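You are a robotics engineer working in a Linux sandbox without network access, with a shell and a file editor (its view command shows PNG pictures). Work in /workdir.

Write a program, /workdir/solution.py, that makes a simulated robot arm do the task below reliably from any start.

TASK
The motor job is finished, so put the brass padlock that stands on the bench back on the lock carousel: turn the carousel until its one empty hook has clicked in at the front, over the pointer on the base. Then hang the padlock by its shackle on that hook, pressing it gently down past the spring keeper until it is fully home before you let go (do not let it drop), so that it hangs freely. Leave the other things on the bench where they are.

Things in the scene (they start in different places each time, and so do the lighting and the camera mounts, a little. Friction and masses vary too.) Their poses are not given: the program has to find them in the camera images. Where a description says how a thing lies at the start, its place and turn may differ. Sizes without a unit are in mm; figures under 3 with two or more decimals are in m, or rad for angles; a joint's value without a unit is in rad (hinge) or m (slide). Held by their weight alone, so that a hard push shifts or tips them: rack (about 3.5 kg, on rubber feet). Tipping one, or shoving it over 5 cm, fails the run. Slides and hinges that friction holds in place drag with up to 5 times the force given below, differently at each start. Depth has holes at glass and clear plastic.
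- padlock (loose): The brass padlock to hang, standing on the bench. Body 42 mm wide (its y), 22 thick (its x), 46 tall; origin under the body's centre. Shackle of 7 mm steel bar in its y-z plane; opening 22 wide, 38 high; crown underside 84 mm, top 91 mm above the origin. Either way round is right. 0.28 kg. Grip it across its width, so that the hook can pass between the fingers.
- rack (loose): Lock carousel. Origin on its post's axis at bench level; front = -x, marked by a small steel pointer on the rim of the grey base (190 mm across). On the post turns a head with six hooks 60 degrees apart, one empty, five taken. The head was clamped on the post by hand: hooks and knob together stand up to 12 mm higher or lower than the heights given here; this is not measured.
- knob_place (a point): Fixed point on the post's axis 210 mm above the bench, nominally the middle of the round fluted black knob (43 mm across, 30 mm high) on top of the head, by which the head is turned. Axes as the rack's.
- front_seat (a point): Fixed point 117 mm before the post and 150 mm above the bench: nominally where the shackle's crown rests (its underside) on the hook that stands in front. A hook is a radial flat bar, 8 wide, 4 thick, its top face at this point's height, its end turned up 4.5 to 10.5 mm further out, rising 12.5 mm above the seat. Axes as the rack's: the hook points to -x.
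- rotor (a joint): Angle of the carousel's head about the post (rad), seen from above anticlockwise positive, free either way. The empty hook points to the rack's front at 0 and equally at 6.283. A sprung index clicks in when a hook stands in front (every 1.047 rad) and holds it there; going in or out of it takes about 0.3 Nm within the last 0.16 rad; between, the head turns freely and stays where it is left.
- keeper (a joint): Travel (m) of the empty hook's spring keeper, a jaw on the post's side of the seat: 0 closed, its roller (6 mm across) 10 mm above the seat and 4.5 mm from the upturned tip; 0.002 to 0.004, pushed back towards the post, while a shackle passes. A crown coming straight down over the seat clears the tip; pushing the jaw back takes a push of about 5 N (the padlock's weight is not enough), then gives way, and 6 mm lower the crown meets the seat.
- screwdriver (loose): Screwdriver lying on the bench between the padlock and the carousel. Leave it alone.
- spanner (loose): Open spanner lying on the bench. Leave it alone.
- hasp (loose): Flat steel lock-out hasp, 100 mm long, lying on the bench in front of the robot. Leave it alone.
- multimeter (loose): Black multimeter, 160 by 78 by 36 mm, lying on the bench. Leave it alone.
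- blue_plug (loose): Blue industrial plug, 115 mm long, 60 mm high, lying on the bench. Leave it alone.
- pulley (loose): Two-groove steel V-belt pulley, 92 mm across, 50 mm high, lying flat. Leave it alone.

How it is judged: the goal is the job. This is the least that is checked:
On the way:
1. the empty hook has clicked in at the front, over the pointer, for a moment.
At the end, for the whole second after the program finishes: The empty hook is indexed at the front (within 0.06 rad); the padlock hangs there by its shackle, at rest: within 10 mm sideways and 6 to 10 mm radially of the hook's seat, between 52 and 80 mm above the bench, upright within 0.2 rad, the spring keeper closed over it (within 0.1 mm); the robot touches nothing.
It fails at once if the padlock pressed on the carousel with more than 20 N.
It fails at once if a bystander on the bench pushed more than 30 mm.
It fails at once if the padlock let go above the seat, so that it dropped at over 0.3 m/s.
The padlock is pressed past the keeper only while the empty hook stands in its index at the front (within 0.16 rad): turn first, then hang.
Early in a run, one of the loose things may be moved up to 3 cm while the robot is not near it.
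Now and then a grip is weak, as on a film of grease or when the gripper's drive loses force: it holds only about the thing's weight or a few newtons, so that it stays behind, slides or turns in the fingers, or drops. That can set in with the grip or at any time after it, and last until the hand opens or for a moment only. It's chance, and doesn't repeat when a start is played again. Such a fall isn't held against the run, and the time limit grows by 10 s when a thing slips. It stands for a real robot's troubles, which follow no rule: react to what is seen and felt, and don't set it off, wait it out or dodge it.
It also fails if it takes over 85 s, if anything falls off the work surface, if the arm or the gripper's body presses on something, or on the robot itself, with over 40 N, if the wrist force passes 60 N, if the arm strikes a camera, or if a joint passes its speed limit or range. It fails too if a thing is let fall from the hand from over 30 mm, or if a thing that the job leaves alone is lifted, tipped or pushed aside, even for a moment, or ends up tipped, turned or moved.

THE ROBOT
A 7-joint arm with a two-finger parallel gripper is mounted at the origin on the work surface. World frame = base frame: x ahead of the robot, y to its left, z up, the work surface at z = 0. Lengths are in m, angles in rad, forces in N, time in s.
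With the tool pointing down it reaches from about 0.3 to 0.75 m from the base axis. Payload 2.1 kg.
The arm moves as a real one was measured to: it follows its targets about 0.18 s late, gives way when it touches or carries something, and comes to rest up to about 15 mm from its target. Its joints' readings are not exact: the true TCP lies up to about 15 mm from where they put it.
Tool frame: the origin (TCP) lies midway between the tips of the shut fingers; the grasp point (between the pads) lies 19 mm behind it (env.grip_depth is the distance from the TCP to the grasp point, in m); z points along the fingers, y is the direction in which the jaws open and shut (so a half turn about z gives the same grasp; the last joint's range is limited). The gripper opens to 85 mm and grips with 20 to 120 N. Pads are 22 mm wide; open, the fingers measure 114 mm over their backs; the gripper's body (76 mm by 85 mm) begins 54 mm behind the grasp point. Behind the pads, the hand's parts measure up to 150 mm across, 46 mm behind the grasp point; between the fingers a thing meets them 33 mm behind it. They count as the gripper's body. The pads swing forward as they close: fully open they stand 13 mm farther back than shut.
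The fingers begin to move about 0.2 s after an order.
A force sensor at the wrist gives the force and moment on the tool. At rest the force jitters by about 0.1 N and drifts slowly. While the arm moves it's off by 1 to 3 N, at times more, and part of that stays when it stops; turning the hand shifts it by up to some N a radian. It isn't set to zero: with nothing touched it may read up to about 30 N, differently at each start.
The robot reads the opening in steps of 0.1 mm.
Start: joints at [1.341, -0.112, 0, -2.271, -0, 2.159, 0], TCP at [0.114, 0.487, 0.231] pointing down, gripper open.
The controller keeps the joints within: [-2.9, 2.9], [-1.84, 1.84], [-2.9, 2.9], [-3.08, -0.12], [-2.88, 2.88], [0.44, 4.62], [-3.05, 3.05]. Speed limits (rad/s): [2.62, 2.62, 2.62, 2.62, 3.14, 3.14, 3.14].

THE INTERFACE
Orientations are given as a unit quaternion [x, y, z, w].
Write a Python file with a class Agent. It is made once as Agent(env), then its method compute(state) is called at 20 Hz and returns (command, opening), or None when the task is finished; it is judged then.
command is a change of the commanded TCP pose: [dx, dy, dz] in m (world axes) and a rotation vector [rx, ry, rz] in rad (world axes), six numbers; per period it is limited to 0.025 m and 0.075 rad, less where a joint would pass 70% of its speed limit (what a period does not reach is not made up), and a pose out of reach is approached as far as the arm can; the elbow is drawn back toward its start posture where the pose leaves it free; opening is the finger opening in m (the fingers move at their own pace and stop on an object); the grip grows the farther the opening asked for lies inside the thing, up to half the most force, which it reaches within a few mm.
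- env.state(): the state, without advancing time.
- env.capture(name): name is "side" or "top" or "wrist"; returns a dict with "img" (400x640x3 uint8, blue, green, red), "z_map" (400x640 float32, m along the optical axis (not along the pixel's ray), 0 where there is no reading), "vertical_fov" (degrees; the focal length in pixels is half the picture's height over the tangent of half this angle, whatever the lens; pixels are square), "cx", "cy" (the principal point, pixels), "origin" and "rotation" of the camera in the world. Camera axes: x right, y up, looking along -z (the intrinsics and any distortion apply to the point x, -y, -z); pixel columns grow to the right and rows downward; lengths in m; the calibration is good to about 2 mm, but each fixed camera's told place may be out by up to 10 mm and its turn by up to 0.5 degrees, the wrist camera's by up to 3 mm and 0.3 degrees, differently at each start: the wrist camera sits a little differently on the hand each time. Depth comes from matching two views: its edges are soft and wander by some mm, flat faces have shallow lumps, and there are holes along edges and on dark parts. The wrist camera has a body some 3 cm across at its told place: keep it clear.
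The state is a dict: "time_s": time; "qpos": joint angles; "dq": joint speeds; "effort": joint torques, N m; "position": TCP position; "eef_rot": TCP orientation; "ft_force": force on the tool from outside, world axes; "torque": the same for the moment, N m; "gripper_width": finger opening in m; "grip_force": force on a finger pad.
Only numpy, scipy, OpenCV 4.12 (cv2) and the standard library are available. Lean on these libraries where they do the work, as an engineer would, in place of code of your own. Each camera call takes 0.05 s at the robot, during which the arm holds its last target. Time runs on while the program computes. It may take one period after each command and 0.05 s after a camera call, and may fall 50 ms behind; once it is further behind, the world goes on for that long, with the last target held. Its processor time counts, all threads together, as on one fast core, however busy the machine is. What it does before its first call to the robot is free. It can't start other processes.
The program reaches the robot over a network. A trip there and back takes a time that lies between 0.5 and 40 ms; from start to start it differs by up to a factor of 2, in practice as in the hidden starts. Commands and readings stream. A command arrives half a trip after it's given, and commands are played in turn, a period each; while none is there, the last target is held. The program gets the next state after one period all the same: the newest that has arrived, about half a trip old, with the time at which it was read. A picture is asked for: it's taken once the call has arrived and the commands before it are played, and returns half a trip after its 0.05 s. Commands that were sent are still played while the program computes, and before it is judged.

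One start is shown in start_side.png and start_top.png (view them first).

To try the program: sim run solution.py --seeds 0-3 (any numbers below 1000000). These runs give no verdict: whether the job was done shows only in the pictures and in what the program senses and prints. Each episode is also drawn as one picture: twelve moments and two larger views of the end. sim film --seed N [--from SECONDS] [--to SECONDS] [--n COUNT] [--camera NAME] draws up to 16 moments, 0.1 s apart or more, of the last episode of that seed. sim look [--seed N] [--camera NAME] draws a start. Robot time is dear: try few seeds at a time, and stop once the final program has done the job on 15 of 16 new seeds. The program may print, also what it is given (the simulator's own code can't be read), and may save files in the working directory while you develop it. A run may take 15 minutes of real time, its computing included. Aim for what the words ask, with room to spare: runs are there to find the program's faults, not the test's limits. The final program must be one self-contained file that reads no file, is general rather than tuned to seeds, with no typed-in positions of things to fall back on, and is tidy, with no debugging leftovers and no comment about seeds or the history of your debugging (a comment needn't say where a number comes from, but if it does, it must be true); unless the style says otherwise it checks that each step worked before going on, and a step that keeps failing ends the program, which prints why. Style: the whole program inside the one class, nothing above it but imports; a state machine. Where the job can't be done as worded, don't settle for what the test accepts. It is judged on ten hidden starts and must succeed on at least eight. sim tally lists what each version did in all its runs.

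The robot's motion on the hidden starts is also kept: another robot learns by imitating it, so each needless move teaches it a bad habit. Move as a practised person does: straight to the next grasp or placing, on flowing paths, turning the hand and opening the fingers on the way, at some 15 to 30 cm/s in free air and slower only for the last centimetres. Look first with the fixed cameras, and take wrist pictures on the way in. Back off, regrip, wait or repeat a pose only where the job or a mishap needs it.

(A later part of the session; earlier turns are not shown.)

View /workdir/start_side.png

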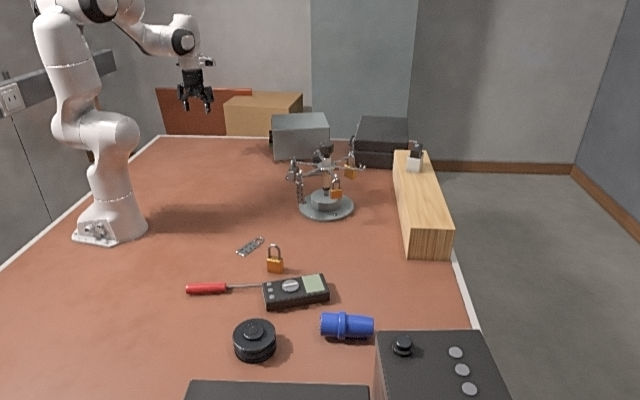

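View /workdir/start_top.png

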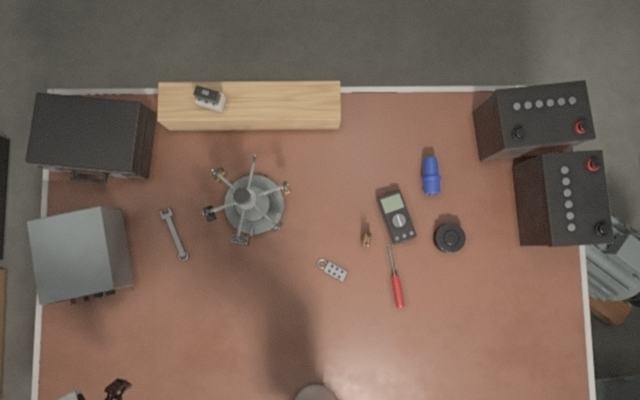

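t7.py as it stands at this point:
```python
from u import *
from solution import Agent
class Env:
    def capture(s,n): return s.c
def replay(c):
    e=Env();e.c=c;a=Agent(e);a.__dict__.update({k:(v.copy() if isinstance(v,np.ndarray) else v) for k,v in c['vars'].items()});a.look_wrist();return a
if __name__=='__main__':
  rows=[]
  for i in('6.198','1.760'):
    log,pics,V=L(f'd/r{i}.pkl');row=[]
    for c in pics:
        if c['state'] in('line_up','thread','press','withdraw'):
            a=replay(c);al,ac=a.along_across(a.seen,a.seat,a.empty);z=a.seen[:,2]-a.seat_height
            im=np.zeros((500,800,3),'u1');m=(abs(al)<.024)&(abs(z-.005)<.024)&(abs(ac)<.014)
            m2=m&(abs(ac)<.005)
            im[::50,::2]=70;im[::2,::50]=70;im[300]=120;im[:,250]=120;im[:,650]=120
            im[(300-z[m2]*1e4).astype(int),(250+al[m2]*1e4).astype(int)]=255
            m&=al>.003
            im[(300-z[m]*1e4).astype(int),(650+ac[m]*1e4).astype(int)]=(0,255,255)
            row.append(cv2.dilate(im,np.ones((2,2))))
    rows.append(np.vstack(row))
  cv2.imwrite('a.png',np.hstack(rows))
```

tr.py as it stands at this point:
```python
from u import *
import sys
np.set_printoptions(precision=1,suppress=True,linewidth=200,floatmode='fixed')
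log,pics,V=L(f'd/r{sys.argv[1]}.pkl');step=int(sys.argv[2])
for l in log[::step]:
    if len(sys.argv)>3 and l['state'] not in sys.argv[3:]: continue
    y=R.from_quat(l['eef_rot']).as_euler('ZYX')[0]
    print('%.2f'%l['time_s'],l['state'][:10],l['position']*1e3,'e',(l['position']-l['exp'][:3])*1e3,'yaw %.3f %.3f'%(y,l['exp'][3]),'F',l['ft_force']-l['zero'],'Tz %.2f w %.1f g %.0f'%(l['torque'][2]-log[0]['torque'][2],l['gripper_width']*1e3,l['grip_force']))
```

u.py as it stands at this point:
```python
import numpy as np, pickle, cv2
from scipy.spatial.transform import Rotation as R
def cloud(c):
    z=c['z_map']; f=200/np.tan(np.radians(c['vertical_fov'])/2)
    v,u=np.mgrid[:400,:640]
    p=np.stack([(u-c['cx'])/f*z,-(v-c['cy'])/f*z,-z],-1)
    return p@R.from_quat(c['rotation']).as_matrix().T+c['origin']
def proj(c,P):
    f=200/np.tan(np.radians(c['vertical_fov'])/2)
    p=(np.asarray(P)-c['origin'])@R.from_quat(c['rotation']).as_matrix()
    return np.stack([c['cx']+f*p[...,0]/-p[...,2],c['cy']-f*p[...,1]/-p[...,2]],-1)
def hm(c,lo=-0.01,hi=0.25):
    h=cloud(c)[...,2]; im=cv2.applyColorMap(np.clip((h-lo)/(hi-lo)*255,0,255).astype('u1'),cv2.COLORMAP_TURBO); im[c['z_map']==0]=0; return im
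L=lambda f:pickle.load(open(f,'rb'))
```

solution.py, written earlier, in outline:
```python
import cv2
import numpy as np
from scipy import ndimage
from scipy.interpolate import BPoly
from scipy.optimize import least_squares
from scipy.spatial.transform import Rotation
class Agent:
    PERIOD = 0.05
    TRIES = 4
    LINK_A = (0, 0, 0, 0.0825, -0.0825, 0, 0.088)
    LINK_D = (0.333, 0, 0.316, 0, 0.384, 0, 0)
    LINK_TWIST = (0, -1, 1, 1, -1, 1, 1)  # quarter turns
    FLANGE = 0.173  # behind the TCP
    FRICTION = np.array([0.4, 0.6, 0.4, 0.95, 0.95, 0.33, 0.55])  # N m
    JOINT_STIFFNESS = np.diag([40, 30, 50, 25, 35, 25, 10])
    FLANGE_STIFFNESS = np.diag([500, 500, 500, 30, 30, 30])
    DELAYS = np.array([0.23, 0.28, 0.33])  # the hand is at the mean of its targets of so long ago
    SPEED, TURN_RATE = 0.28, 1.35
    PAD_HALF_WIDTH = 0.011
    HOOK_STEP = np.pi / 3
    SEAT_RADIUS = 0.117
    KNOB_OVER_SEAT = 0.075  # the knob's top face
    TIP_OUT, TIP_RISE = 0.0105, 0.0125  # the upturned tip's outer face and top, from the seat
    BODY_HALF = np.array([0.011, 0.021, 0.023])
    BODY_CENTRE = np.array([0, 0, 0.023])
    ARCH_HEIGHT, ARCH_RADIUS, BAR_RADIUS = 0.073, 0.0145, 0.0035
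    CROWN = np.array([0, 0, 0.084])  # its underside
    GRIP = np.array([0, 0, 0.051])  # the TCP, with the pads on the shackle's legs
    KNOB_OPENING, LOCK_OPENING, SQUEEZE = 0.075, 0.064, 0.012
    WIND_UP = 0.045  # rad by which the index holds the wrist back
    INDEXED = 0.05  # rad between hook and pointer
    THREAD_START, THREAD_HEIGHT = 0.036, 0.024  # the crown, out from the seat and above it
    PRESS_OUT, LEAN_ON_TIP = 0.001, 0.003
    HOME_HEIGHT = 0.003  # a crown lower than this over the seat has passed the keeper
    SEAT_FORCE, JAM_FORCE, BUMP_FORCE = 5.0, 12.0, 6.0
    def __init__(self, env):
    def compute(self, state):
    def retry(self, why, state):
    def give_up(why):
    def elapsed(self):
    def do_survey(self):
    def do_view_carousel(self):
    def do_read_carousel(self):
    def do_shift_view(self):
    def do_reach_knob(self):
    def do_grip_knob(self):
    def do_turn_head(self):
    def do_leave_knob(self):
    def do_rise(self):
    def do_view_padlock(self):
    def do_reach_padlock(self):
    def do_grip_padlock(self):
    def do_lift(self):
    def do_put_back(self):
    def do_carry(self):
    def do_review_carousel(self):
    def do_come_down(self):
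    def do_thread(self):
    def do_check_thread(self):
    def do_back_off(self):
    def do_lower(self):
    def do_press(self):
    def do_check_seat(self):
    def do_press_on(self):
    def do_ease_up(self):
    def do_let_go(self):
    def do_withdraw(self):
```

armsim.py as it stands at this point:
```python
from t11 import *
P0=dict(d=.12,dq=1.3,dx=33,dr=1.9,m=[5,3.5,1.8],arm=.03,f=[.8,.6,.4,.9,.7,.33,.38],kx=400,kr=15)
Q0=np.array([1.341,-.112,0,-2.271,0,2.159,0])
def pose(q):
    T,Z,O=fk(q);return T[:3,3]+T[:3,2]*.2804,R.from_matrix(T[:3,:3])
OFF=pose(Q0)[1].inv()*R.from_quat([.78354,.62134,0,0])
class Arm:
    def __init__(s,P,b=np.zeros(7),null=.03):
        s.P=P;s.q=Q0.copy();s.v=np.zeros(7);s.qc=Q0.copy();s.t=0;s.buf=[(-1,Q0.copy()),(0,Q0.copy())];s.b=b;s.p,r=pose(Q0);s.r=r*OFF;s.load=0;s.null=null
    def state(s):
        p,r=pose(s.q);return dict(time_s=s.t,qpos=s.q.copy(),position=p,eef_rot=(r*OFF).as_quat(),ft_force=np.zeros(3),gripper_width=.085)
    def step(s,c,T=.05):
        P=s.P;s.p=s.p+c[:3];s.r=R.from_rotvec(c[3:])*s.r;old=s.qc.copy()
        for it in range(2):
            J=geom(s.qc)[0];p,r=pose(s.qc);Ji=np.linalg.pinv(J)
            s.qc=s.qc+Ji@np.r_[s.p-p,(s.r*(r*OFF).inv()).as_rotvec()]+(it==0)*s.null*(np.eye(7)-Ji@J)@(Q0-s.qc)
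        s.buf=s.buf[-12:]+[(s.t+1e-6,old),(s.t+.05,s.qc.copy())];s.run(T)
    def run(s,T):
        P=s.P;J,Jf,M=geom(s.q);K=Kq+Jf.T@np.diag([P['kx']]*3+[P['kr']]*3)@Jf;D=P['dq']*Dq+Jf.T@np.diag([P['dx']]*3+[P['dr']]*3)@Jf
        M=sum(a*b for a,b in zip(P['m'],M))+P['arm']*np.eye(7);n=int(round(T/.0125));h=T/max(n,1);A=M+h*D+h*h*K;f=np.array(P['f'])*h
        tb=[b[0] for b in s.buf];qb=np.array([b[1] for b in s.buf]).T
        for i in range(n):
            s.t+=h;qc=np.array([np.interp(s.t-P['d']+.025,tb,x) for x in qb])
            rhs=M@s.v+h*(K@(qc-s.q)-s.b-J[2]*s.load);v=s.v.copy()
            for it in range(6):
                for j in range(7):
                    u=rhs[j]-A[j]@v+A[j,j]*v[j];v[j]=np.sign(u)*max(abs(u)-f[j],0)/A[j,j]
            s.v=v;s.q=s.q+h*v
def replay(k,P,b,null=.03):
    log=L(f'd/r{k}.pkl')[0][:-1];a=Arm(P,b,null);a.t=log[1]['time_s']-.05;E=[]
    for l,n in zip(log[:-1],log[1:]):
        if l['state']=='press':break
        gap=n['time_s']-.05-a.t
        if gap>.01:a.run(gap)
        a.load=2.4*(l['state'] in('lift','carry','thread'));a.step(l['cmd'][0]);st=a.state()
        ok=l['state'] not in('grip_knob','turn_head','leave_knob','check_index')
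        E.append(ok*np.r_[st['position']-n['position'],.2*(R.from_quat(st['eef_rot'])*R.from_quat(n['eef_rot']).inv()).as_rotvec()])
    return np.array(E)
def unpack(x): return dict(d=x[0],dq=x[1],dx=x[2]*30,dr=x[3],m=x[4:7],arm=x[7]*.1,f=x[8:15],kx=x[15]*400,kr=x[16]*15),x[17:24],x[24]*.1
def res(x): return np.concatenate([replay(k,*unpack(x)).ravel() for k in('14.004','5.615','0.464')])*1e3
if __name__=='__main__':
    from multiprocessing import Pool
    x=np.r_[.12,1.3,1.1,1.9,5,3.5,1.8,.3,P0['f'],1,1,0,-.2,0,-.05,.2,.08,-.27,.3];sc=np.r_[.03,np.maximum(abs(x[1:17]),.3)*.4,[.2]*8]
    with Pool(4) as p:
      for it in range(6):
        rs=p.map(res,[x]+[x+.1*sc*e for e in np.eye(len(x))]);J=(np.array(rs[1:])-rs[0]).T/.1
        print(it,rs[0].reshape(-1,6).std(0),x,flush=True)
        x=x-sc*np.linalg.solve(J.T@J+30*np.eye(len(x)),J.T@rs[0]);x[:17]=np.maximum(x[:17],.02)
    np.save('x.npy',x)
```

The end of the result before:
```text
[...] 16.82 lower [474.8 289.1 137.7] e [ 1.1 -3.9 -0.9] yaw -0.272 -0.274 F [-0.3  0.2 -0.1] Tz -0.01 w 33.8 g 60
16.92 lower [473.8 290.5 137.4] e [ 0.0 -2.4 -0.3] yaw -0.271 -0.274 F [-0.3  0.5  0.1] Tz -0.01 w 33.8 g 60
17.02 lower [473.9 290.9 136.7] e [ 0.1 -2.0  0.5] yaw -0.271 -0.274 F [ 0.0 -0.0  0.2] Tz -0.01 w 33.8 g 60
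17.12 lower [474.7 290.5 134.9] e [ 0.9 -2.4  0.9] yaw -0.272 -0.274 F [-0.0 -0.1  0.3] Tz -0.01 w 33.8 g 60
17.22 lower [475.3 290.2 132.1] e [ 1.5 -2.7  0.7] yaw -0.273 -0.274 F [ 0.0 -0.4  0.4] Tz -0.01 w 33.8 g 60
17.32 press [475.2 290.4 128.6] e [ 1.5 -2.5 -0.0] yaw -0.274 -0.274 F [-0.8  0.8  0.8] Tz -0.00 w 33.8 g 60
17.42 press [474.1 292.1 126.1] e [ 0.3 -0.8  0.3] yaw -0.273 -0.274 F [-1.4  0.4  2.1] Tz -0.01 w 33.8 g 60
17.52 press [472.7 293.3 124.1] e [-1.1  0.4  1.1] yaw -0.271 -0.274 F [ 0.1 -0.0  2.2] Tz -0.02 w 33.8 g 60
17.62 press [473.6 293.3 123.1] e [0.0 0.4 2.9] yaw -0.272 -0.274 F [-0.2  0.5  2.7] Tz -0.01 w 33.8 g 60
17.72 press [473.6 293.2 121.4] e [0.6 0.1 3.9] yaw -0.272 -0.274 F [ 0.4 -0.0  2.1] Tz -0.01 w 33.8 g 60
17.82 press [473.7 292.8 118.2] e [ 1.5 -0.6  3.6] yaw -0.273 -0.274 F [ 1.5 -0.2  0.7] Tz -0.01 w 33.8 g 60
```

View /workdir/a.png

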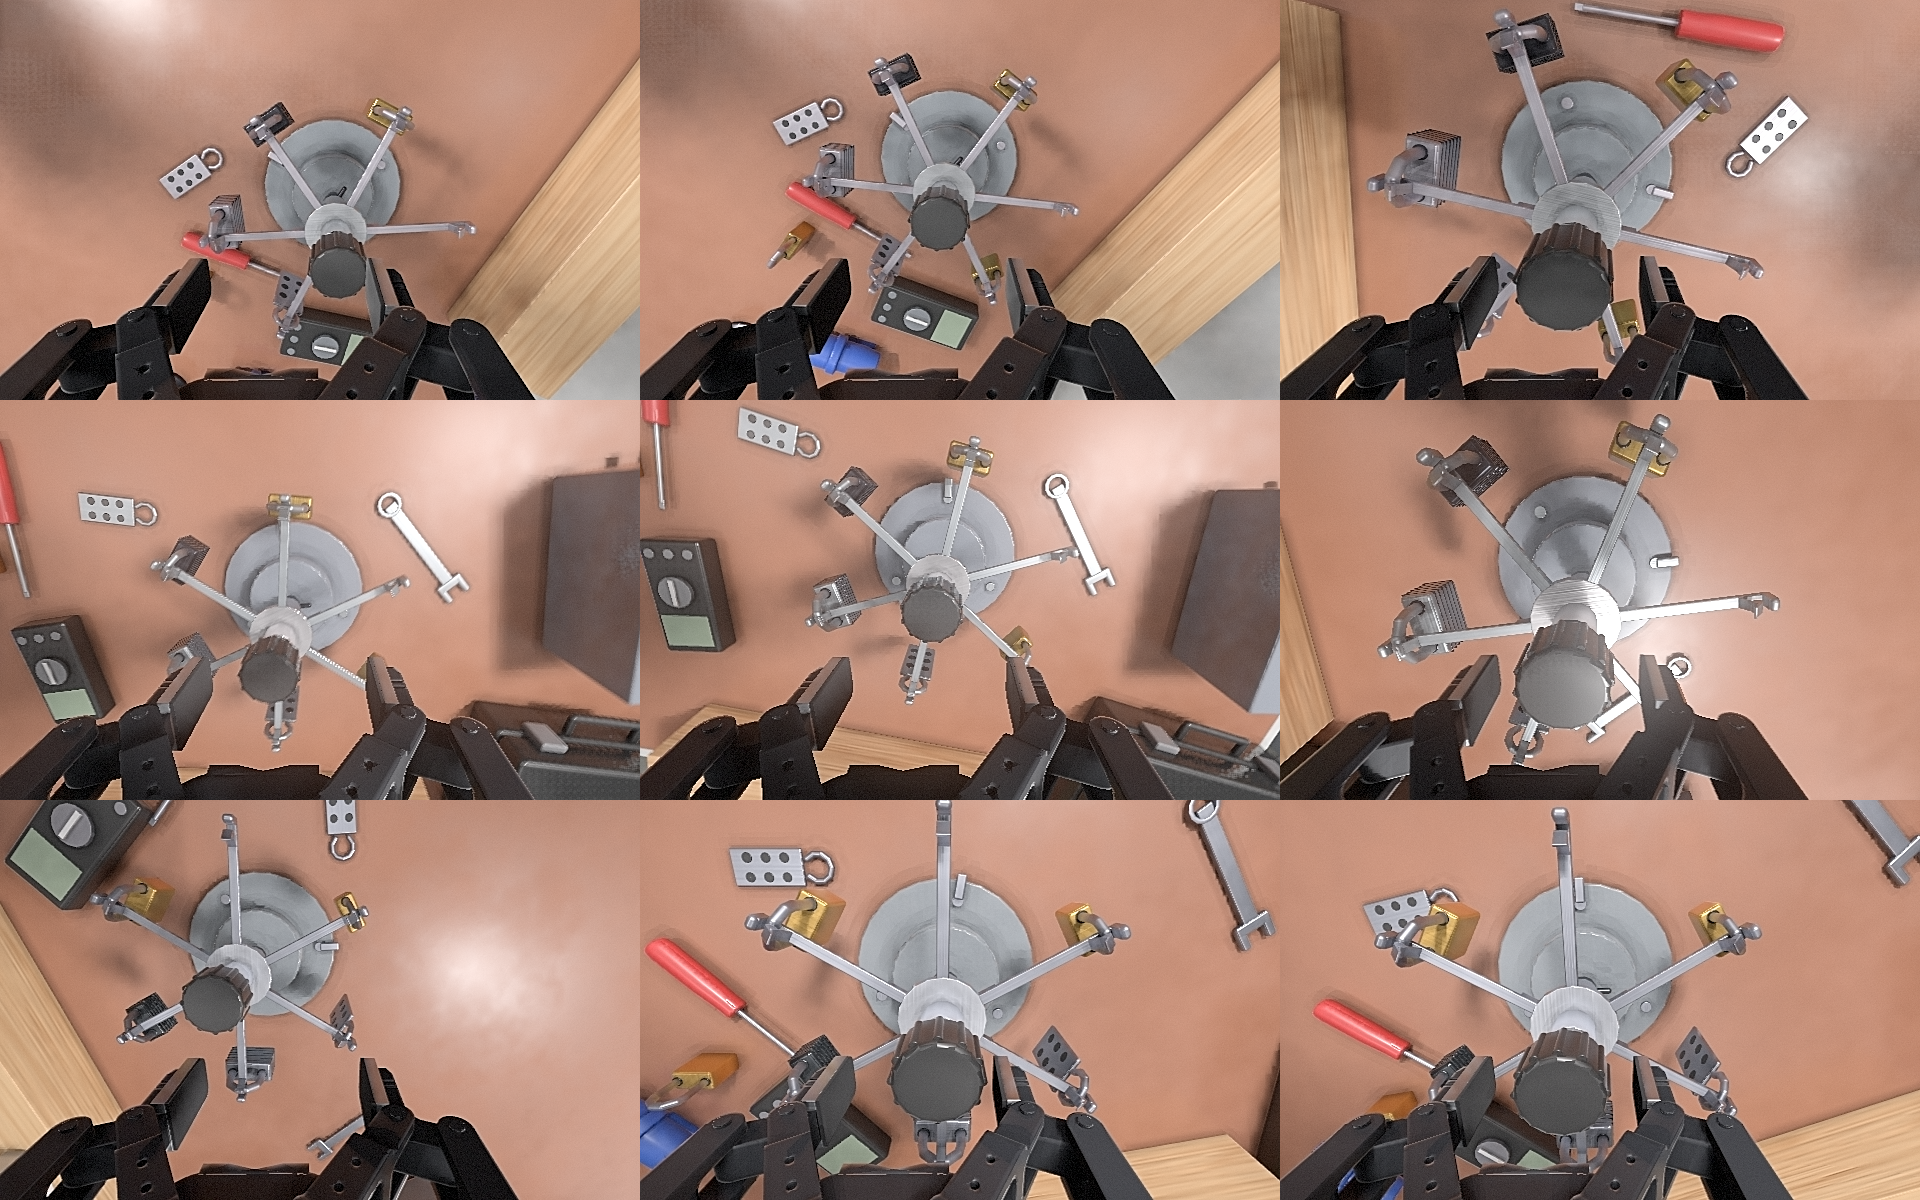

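```bash
cd /workdir; cat > t12.py <<'E'
from t7 import *
log,pics,V=L('d/r4.008.pkl');ims=[]
for c in pics[:5]:
    if c['name']=='side' or c['state']=='survey' and c['name']=='wrist': continue
    P=cloud(c);ok=c['z_map']>0;im=np.zeros((650,650,3),'u1');o=np.argsort(P[ok][:,2]);p=P[ok][o];col=c['img'][ok][o];m=(abs(p[:,0]-.55)<.32)&(abs(p[:,1]-.05)<.32)&(p[:,2]<.245)
    u=(325-(p[m,1]-.05)*1000).astype(int);v=(325-(p[m,0]-.55)*1000).astype(int);k=3 if c['name']=='top' else 2
    for a in range(k):
        for b in range(k): im[v+a,u+b]=col[m]
    im[25::50,::3]=255;im[::3,25::50]=255;ims.append(im);print(c['t'],c['origin'])
cv2.imwrite('a.png',np.hstack(ims))
E
python3 t12.py; python3 tr.py 4.008 1 view_carousel | tail -4; sim film --seed 10 --from 2.6 --to 5.6 --n 16 --camera side
```

View /workdir/a.png

```text
0.0 [ 0.48767645 -0.02868213  1.36818166]
2.7 [0.49159252 0.06021141 0.43032797]
6.8417 [0.49165145 0.14414854 0.34870419]
2.50 view_carou [481.1 177.3 280.0] e [-2.3 -4.6  0.4] yaw 1.328 1.341 F [ 4.6 21.0 12.6] Tz -0.00 w 75.0 g 0
2.55 view_carou [491.3 169.1 281.7] e [-2.9 -3.9  0.7] yaw 1.327 1.341 F [ 4.3 20.6 13.0] Tz -0.00 w 75.0 g 0
2.60 view_carou [501.6 160.8 283.5] e [-3.2 -3.4  1.2] yaw 1.327 1.341 F [ 4.4 20.3 12.1] Tz -0.02 w 75.0 g 0
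2.65 view_carou [511.9 152.4 285.3] e [-3.4 -3.2  1.6] yaw 1.327 1.341 F [ 4.4 20.4 11.2] Tz -0.02 w 75.0 g 0
picture: /workdir/pics/part_0_10.png
```

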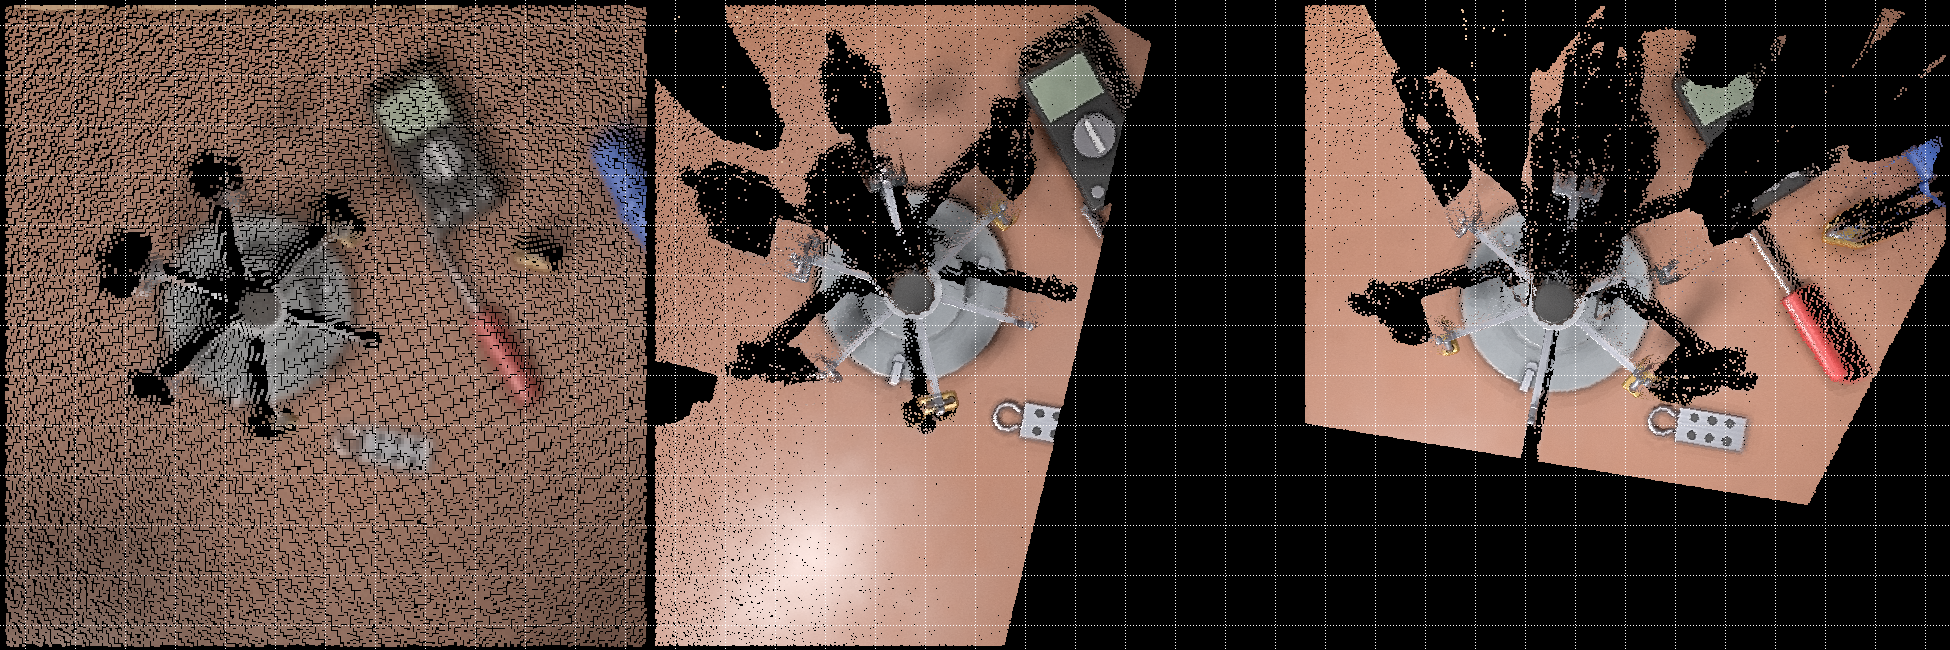

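View /workdir/pics/part_0_10.png

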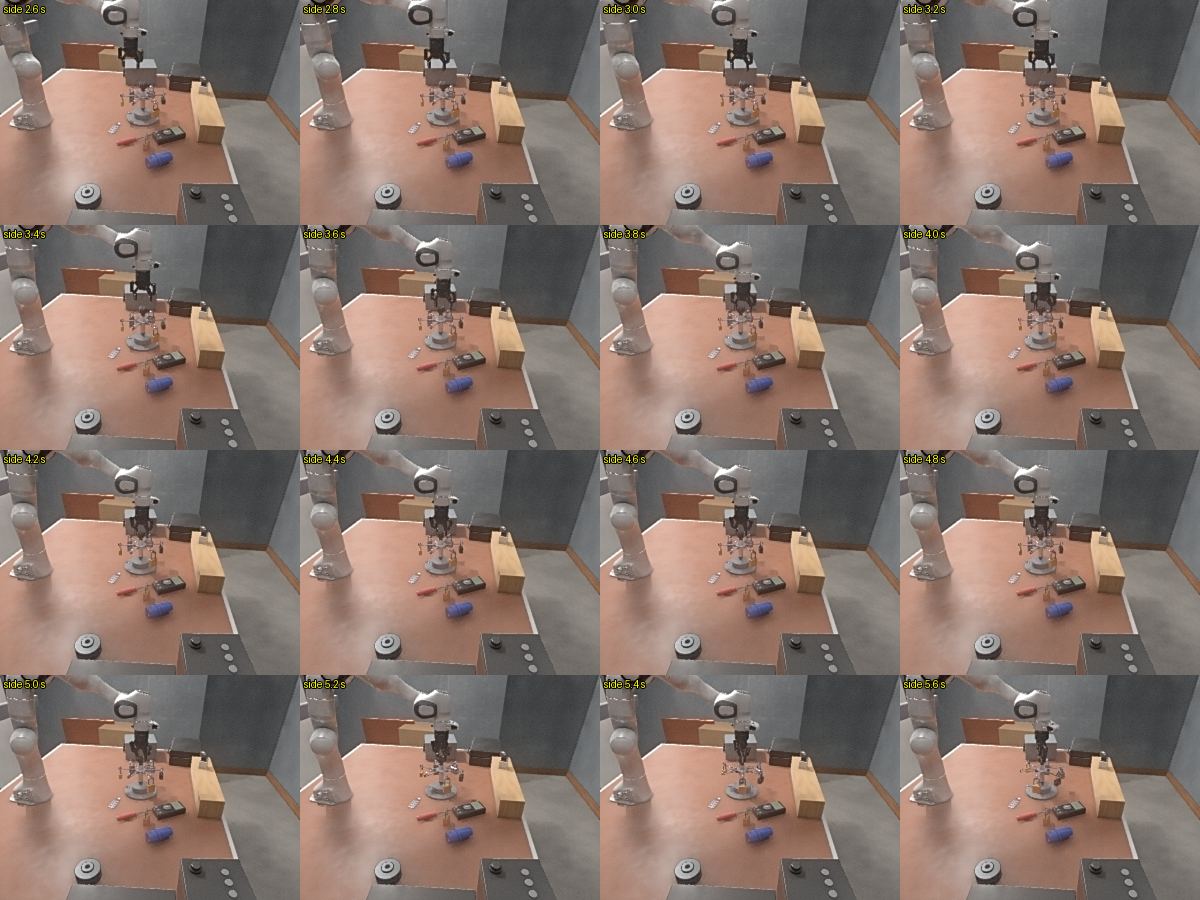

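```bash
cd /workdir; sed -i "s/for k in('14.004','5.615','0.464')/for k in('9.288','3.327','0.253','14.004')/; s/^    x=np.r_\[.12.*sc=/    x=np.load('x.npy');x[8]=.4;x[7]=.2;sc=/; s/range(6):\$/range(6):/" armsim.py; OMP_NUM_THREADS=1 OPENBLAS_NUM_THREADS=1 python3 armsim.py | cut -c1-260
cat > tune2.py <<'E'
from armsim import *
from solution import Agent
from multiprocessing import Pool
X=np.load('x.npy');Rotation=R
class A(Agent):
    def servo(self):
        c=self.c;before = self.ref
        if self.moves:
            self.ref = self.ref + sum(steps[0] for steps in self.moves)
            self.moves = [steps[1:] for steps in self.moves if len(steps) > 1]
        J, Jf = self.jacobian(self.tcp), self.jacobian(self.tcp - self.hand.apply([0, 0, self.FLANGE]))
        step = np.r_[(self.ref - before)[:3], (self.attitude(self.ref) * self.attitude(before).inv()).as_rotvec()]
        Ji=np.linalg.pinv(J);js = Ji @ step+c['nu']*(np.eye(7)-Ji@J)@(Q0-self.joints)
        self.joint_way = np.clip(self.joint_way + js / np.array([c['w1'],c['w'],c['w1'],c['w'],c['w1'],c['w'],c['w1']]), -1, 1)
        bound = np.repeat([0.015, 0.05], 3)
        error = np.clip(np.r_[self.expected[:3] - self.tcp, (self.attitude(self.expected) * self.hand.inv()).as_rotvec()],-bound,bound)
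        lead = np.linalg.norm((self.ref - self.expected) * [1, 1, 1, 0.1, 0.3])
        self.trim = np.clip(self.trim + c['ki'] * self.PERIOD * error / (1 + (lead / c['fade']) ** 2), -bound, bound)
        f=self.FRICTION*[c['f1'],c['f'],c['f3'],c['f'],c['f5'],c['f'],c['f7']]
        extra = self.trim + c['kp'] * error + J @ np.linalg.solve(self.JOINT_STIFFNESS+Jf.T@self.FLANGE_STIFFNESS@Jf,f*self.joint_way)
        shift = self.ref[:3] + extra[:3] - self.sent_position
        turn = (Rotation.from_rotvec(extra[3:]) * self.attitude(self.ref) * self.sent_attitude.inv()).as_rotvec()
        self.sent_position = self.sent_position + shift
        self.sent_attitude = Rotation.from_rotvec(turn) * self.sent_attitude
        return np.r_[shift, turn]
def run(c):
    out=[]
    for post,lock,y0,y1,fr,dy in(([.59,.255],[.37,-.42],1.34,-1.,-.27,-.005),([.5,.24],[.62,-.3],-1.3,.3,.3,.005),([.68,.1],[.38,-.29],-.5,1.,-.12,-.004),([.6,.02],[.5,-.2],1.,-1.,0,.004)):
        P,b,nu=unpack(X);arm=Arm(P,b,nu);a=A(None);a.c=c;a.load=0;a.DELAYS=c['dl']+.05*np.array([-1,0,1]);a.sense(arm.state());tr=[]
        def go(ttg=0,extra=0):
            while a.time_to_go>ttg+1e-6 or extra>0:
                if a.time_to_go<=ttg+1e-6: extra-=1
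                arm.load=a.load;arm.step(a.servo());a.sense(arm.state());tr.append(np.r_[a.tcp-a.expected[:3],a.tcp-a.goal[:3]])
        def pic(): arm.run(.08)
        def fin(n,m=6):
            go(0,m);T=np.array(tr[-n:]);out.append([np.linalg.norm(T[-1,3:5]),abs(T[-1,5]),abs(T[:,0]).max(),abs(T[:,1]).max(),abs(T[:,2]).max()])
        a.move(np.r_[post,.29],y0);go(.25);pic();a.move(np.r_[post,.29]+[.012,dy,0],speed=.12);a.move(np.r_[post,.2]+[.012,dy,0],speed=.2,least=.9);fin(10)
        a.move(a.goal[:3]+[0,0,.06]);go(.2);a.move(np.r_[lock,.14],y1,via=[np.r_[lock,.26]+[0,.13,0]]);go(.25);pic();a.move(np.r_[lock,.14]+[-.008,dy,0],speed=.12);a.move(np.r_[lock,.055]+[-.008,dy,0],speed=.18,least=.9);fin(10)
        go(0,10);a.load=2.6;a.move(a.goal[:3]+[0,0,.085],speed=.22);go(.25);pic();u=a.heading(fr);s=np.r_[post,.14]-.117*u
        a.move(s-.036*u,fr,via=[s+[-.05,-.3,0],s+[-.08,-.08,0]]);go(0,2);pic();s=s+[0,dy,0];a.move(s-.036*u);a.move(s,speed=.06);fin(12,3);pic();a.move(s-[0,0,.014],speed=.028);fin(10,3)
    return (np.array(out).reshape(4,4,5)**2).mean(0)**.5*1e3
WW=np.ones((4,5))*[1,.4,.5,.5,.3];WW[2:,3]=3;WW[3,2]=2
def cost(c): return (run(c)**2*WW).mean()**.5
base=dict(w=.002,w1=.002,ki=1.1,fade=.015,kp=.5,f=1,f1=1,f3=1,f5=1,f7=1,nu=0,dl=.28)
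st=dict(w1=.004,f1=.6,f3=.6,f5=.5,f7=.5,f=.2,ki=.5,fade=.015,kp=.2,dl=.02,nu=.02)
if __name__=='__main__':
  np.set_printoptions(precision=1)
  with Pool(4) as p:
    cs=[base,dict(base,nu=.05),dict(base,f1=0,f3=0,f5=0,f7=0),dict(base,w1=.015)]
    r=p.map(cost,cs);print(r,*p.map(run,cs),sep='\n')
    c=cs[np.argmin(r)];b=min(r)
    for it in range(2):
        for k in st:
            cs=[dict(c,**{k:max(c[k]+m*st[k],1e-4)}) for m in(-1,-.5,.5,1)];r=p.map(cost,cs)
            if min(r)<b*.98:b=min(r);c=cs[np.argmin(r)]
        print(b,c,flush=True)
  print(run(c))
E
time OMP_NUM_THREADS=1 OPENBLAS_NUM_THREADS=1 python3 tune2.py
```

```text
0 [1.3801 2.4569 1.6997 1.8163 1.1687 1.7503] [ 0.1327  1.1655  1.2376  4.1922  2.0047  7.3751  0.2464  0.2     0.4     0.83    0.6447  1.4076  1.4646  0.4524  0.799   1.3309  2.346  -0.2735 -0.15    0.1378  0.0229 -0.1574  0.0226 -0.3807
  0.526 ]
1 [1.3964 2.0315 1.6964 1.735  1.1588 1.7857] [ 0.145   1.1322  1.4267  4.3829  1.9322  7.6879  0.2475  0.1108  0.3341  0.901   0.5717  1.6485  1.5095  0.4522  0.8608  1.5588  2.6792 -0.3294 -0.1851  0.1603  0.1361 -0.1054  0.0297 -0.3274
  0.6922]
2 [1.3792 2.0105 1.7266 1.7133 1.156  1.7868] [ 0.1453  1.1358  1.4886  4.5055  1.9853  7.8629  0.2511  0.0404  0.3564  0.9263  0.5964  1.726   1.505   0.45    0.8877  1.6314  2.7948 -0.3581 -0.209   0.1525  0.1652 -0.1018  0.0381 -0.3225
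  0.826 ]
3 [1.3823 1.997  1.73   1.7042 1.1551 1.7912] [ 0.1468  1.1282  1.4769  4.4771  2.0128  7.7661  0.257   0.02    0.3745  0.9336  0.5277  1.7458  1.4923  0.4485  0.8892  1.6447  2.816  -0.374  -0.2137  0.1464  0.1706 -0.1005  0.0385 -0.3219
  0.9626]
4 [1.3844 1.9906 1.7261 1.7084 1.1523 1.7941] [ 0.1468  1.1225  1.466   4.4724  2.096   7.6974  0.2627  0.02    0.3915  0.9363  0.5682  1.7456  1.4873  0.4488  0.8855  1.6348  2.8088 -0.3722 -0.2114  0.1463  0.1676 -0.0961  0.0382 -0.3221
  1.0285]
5 [1.3855 1.9905 1.7228 1.7087 1.1533 1.7952] [ 0.147   1.1193  1.465   4.467   2.1298  7.6941  0.2674  0.02    0.3934  0.9415  0.5398  1.749   1.487   0.4488  0.8848  1.6359  2.8097 -0.3734 -0.2103  0.1446  0.1674 -0.0951  0.038  -0.3224
  1.0381]
[np.float64(2.0061953554018475), np.float64(1.726717713360906), np.float64(2.061413749592841), np.float64(1.974140667838291)]
[[2.3 1.3 2.2 1.8 5.4]
 [3.5 2.3 3.5 3.9 4.2]
 [1.2 0.6 1.2 2.6 1.3]
 [1.1 0.2 1.2 0.6 0.9]]
[[2.3 1.  2.2 1.9 5.4]
 [2.2 1.  3.4 3.5 4.3]
 [0.7 0.8 1.2 2.  0.9]
 [1.1 0.2 1.2 0.5 0.8]]
[[2.4 1.  2.2 1.5 5.1]
 [4.5 1.9 4.2 4.5 4.5]
 [0.9 0.6 1.2 2.1 1.4]
 [0.9 0.4 1.1 0.6 0.9]]
[[2.4 1.3 2.3 1.4 5.4]
 [3.8 2.4 3.5 4.1 4.4]
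 [0.9 0.5 1.4 2.2 1.3]
 [1.1 0.3 1.2 0.5 0.8]]
1.6920215105120093 {'w': 0.002, 'w1': 0.002, 'ki': 1.1, 'fade': 0.015, 'kp': 0.3, 'f': 1, 'f1': 1, 'f3': 1, 'f5': 1, 'f7': 1, 'nu': 0.05, 'dl': 0.28}
1.6920215105120093 {'w': 0.002, 'w1': 0.002, 'ki': 1.1, 'fade': 0.015, 'kp': 0.3, 'f': 1, 'f1': 1, 'f3': 1, 'f5': 1, 'f7': 1, 'nu': 0.05, 'dl': 0.28}
[[2.3 1.7 2.2 1.7 5.2]
 [2.4 1.  3.3 3.1 3.9]
 [0.8 0.8 1.2 1.9 0.9]
 [1.1 0.3 1.3 0.4 0.8]]

real	1m9.937s
user	4m10.995s
sys	0m0.114s
```

```bash
cd /workdir; python3 - <<'E'
from u import *
np.set_printoptions(precision=1,suppress=True,linewidth=220,floatmode='fixed')
for k in('9.288','3.327'):
  log,pics,V=L(f'd/r{k}.pkl');i=[l['state'] for l in log].index('thread');r=R.from_quat(log[0]['eef_rot'])
  for j,(l,n) in enumerate(zip(log[:-1],log[1:])):
    r=R.from_rotvec(l['cmd'][0][3:])*r
    if i-4<j<i+24 and (k=='9.288' or j%2): print('%.2f'%l['time_s'],l['ref'][:3]*1e3,'x',(l['sent']-l['ref'][:3])*1e3,'e',(l['position']-l['exp'][:3])*1e3,'rot',(r*R.from_euler('ZYX',[*l['ref'][3:],np.pi]).inv()).as_rotvec()*1e3,'dq',(n['qpos']-l['qpos'])*1e3)
E
```

```text
15.00 [439.2 299.8 140.6] x [ 6.5 -0.7  1.5] e [-4.4 -3.7  0.8] rot [-39.1  -9.2  -5.6] dq [10.3 17.5 -4.4 19.1 -7.2 -5.1  5.7]
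15.05 [439.2 299.8 140.6] x [ 6.7 -0.7  1.9] e [-4.3 -3.3 -0.0] rot [-39.4 -10.7  -5.2] dq [ 9.5 14.0 -6.0 14.9 -5.3 -3.9  3.6]
15.10 [439.2 299.8 140.6] x [ 6.7 -0.7  2.4] e [-3.9 -3.1 -1.0] rot [-39.5 -12.1  -4.9] dq [ 8.6 10.5 -7.1 10.9 -3.6 -2.8  1.8]
15.15 [439.2 299.8 140.6] x [ 6.6 -0.5  2.9] e [-3.2 -3.1 -1.9] rot [-30.8 -18.4  -4.6] dq [ 19.1  13.1 -20.5  14.2  -3.6  -3.6   0.4]
15.28 [439.4 299.9 140.5] x [ 5.4 -0.1  3.8] e [-0.7 -3.7 -3.2] rot [-23.2 -24.2  -3.7] dq [ 4.6  1.0 -5.5  1.8 -0.3 -0.8  0.0]
15.33 [439.7 300.0 140.3] x [5.1 0.2 3.9] e [-0.0 -4.0 -3.2] rot [-16.7 -28.1  -3.3] dq [ 3.8  0.0 -4.5  0.6 -0.0 -0.1 -0.0]
15.38 [440.4 300.2 140.1] x [5.0 0.4 4.0] e [ 0.4 -4.2 -3.1] rot [-11.3 -31.2  -2.9] dq [ 4.2 -0.0 -4.6  0.1 -0.0  0.0  0.0]
15.43 [441.5 300.4 139.8] x [5.0 0.6 4.2] e [ 0.6 -4.5 -3.2] rot [ -6.6 -34.1  -2.7] dq [ 4.8 -0.0 -4.9 -0.0  0.0  0.4 -0.0]
15.48 [442.9 300.5 139.5] x [5.1 0.6 4.4] e [ 0.8 -4.6 -3.2] rot [ -2.6 -36.4  -2.7] dq [ 5.2 -0.0 -5.3 -0.0 -0.0  2.4  0.0]
15.53 [444.7 300.4 139.2] x [5.2 0.0 4.5] e [ 1.2 -4.4 -3.1] rot [  1.0 -37.0   0.2] dq [ 5.5 -0.0 -5.7 -0.0  0.0  3.9  0.0]
15.58 [446.8 300.0 139.0] x [ 5.2 -0.7  4.5] e [ 1.9 -4.0 -2.8] rot [  4.9 -35.5   7.8] dq [ 5.5  0.0 -6.1  0.0 -0.0  4.7  0.0]
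15.63 [449.2 299.5 139.0] x [ 5.3 -1.6  4.5] e [ 2.6 -3.7 -2.4] rot [  9.3 -32.3  20.0] dq [ 5.3  0.0 -6.4 -0.0 -0.0  4.7 -0.0]
15.68 [451.9 298.8 139.0] x [ 5.0 -1.7  4.3] e [ 3.1 -3.6 -1.8] rot [ 10.4 -31.0  21.6] dq [ 4.7 -0.0 -6.6  0.0  0.0  4.0 -0.0]
15.73 [454.7 298.0 139.0] x [ 4.8 -1.4  4.1] e [ 3.4 -4.0 -1.3] rot [ 11.0 -29.9  22.4] dq [ 3.9 -0.0 -6.7 -0.0  0.0  3.0 -2.5]
15.78 [457.6 297.3 139.0] x [ 4.7 -0.8  4.0] e [ 3.3 -4.9 -0.9] rot [ 11.8 -29.1  22.5] dq [ 3.1  0.0 -7.0  0.0  0.2  2.1 -5.8]
15.83 [460.5 296.5 139.0] x [ 4.8 -0.0  3.9] e [ 3.0 -6.1 -0.7] rot [ 12.6 -28.6  21.6] dq [ 2.8 -0.0 -7.4  0.0  0.8  1.4 -6.5]
15.88 [463.2 295.8 139.0] x [5.1 0.9 3.8] e [ 2.4 -7.6 -0.6] rot [ 13.5 -28.3  20.9] dq [ 2.8  0.0 -7.7  0.3  1.0  0.8 -6.4]
15.93 [465.7 295.1 139.0] x [5.4 1.8 3.8] e [ 1.6 -9.1 -0.5] rot [ 14.3 -28.2  20.4] dq [ 2.9  0.3 -7.7  1.2  1.0  0.1 -5.8]
15.98 [467.9 294.5 139.0] x [5.8 2.7 3.7] e [  0.7 -10.4  -0.3] rot [ 15.0 -28.0  20.3] dq [ 3.2  1.1 -7.5  2.7  0.9 -0.0 -4.9]
16.03 [469.8 294.1 139.0] x [6.2 3.3 3.5] e [  0.1 -11.1   0.1] rot [ 15.4 -27.5  20.3] dq [ 3.5  2.2 -7.3  4.3  0.7 -0.0 -4.2]
16.08 [471.2 293.7 139.0] x [6.4 3.7 3.2] e [ -0.3 -11.1   0.6] rot [ 15.6 -26.9  20.4] dq [ 4.2  3.0 -5.8  4.3  3.3 -0.1 -4.6]
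16.13 [472.3 293.4 139.0] x [7.1 3.5 3.2] e [ -1.6 -10.0   0.7] rot [ 15.1 -27.2  20.2] dq [ 5.6  4.1 -4.9  4.5  3.4 -0.0 -3.0]
16.18 [473.1 293.2 139.0] x [8.2 2.7 3.3] e [-3.5 -7.8  0.3] rot [ 14.5 -27.9  19.6] dq [ 5.4  4.9 -5.9  6.3  0.2  0.0 -1.2]
16.23 [473.5 293.1 139.0] x [8.6 2.1 3.3] e [-4.0 -6.2  0.3] rot [ 14.5 -27.5  19.3] dq [ 4.5  5.1 -6.5  6.9 -0.0 -0.0 -1.8]
16.28 [473.7 293.0 139.0] x [8.5 1.9 3.3] e [-3.4 -5.2  0.4] rot [ 14.4 -26.9  19.4] dq [ 3.8  5.0 -6.7  6.7  0.0  0.0 -2.5]
16.33 [473.7 293.0 139.0] x [8.0 2.0 3.2] e [-2.3 -4.9  0.4] rot [ 14.2 -26.3  19.8] dq [  7.8  10.6 -16.9  13.3  -0.0  -0.0  -7.7]
16.47 [473.7 293.0 138.9] x [6.1 2.9 3.4] e [ 1.4 -6.2  0.0] rot [ 13.9 -25.5  20.6] dq [ 1.8  2.6 -4.2  2.8  0.0 -0.0 -2.1]
14.22 [529.6 129.4 142.8] x [ 6.5 -1.9  2.5] e [-4.3  0.2  0.8] rot [-39.2 -13.3  -5.4] dq [ 7.9 11.4  0.0 13.9 -2.4 -3.6  0.0]
14.32 [529.6 129.4 142.8] x [ 6.6 -1.8  2.9] e [-3.6  0.1 -0.0] rot [-40.1 -14.2  -4.0] dq [ 3.7  7.0 -0.3  8.4 -1.4 -2.5  0.0]
14.52 [529.7 129.5 142.8] x [ 5.8 -1.6  3.5] e [-1.5 -0.3 -1.0] rot [-30.7 -23.1  -2.7] dq [ 1.9  0.9 -2.5  1.4 -0.4 -0.8 -0.0]
14.62 [530.6 129.9 142.4] x [ 5.6 -1.1  3.5] e [-0.9 -1.1 -0.9] rot [-23.6 -28.5  -1.4] dq [ 1.7 -0.0 -2.7  0.1  0.0  0.0 -0.0]
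14.72 [533.0 130.5 141.9] x [ 5.6 -0.6  3.7] e [-0.6 -2.2 -1.0] rot [-18.4 -32.4   0.2] dq [ 2.5  0.0 -3.2  0.0  0.0 -0.0 -0.0]
14.82 [536.8 130.5 141.6] x [ 5.8 -0.2  3.7] e [-0.8 -3.1 -1.0] rot [-14.4 -35.3   1.1] dq [ 3.1 -0.0 -3.5  0.0 -0.0  0.9  0.0]
14.92 [541.8 130.0 141.5] x [ 6.4 -0.6  3.5] e [-1.2 -3.9 -0.5] rot [-10.4 -35.6   5.7] dq [ 3.4  0.0 -3.8  0.2 -0.0  2.1 -0.0]
15.02 [547.7 129.3 141.5] x [ 7.2 -0.9  3.1] e [-2.3 -4.5  0.5] rot [ -5.7 -33.6  14.8] dq [ 3.1  1.0 -4.0  2.4  0.0  0.7  0.0]
15.12 [553.5 128.6 141.5] x [ 8.0 -1.2  2.5] e [-3.3 -5.1  1.7] rot [ -1.5 -31.2  25.6] dq [ 2.3  3.7 -4.0  6.0  0.0 -0.0 -1.3]
15.22 [558.6 128.0 141.5] x [ 8.2 -0.9  1.9] e [-3.2 -5.5  2.6] rot [ -1.0 -29.4  25.4] dq [ 1.5  6.6 -4.1  8.8 -0.0 -0.0 -5.6]
15.32 [562.3 127.5 141.5] x [ 7.9 -0.3  1.8] e [-2.2 -6.1  2.5] rot [ -1.0 -27.6  22.8] dq [ 1.5  8.3 -4.3 10.0  0.0 -0.0 -4.8]
15.42 [564.6 127.3 141.5] x [7.3 0.5 2.1] e [-0.9 -6.8  1.6] rot [ -1.0 -26.0  21.5] dq [ 2.2  8.3 -4.1  9.4  0.0 -0.0 -2.3]
15.52 [565.5 127.2 141.5] x [6.8 1.1 2.8] e [ 0.1 -6.7  0.1] rot [ -0.6 -24.8  21.4] dq [ 2.8  6.7 -3.5  7.6  0.0 -1.1 -0.7]
15.62 [565.6 127.2 141.5] x [6.6 1.4 3.5] e [ 0.4 -6.0 -1.1] rot [  0.1 -24.6  21.4] dq [ 8.5  8.3 -7.2 11.6  0.7 -5.4 -0.2]
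```

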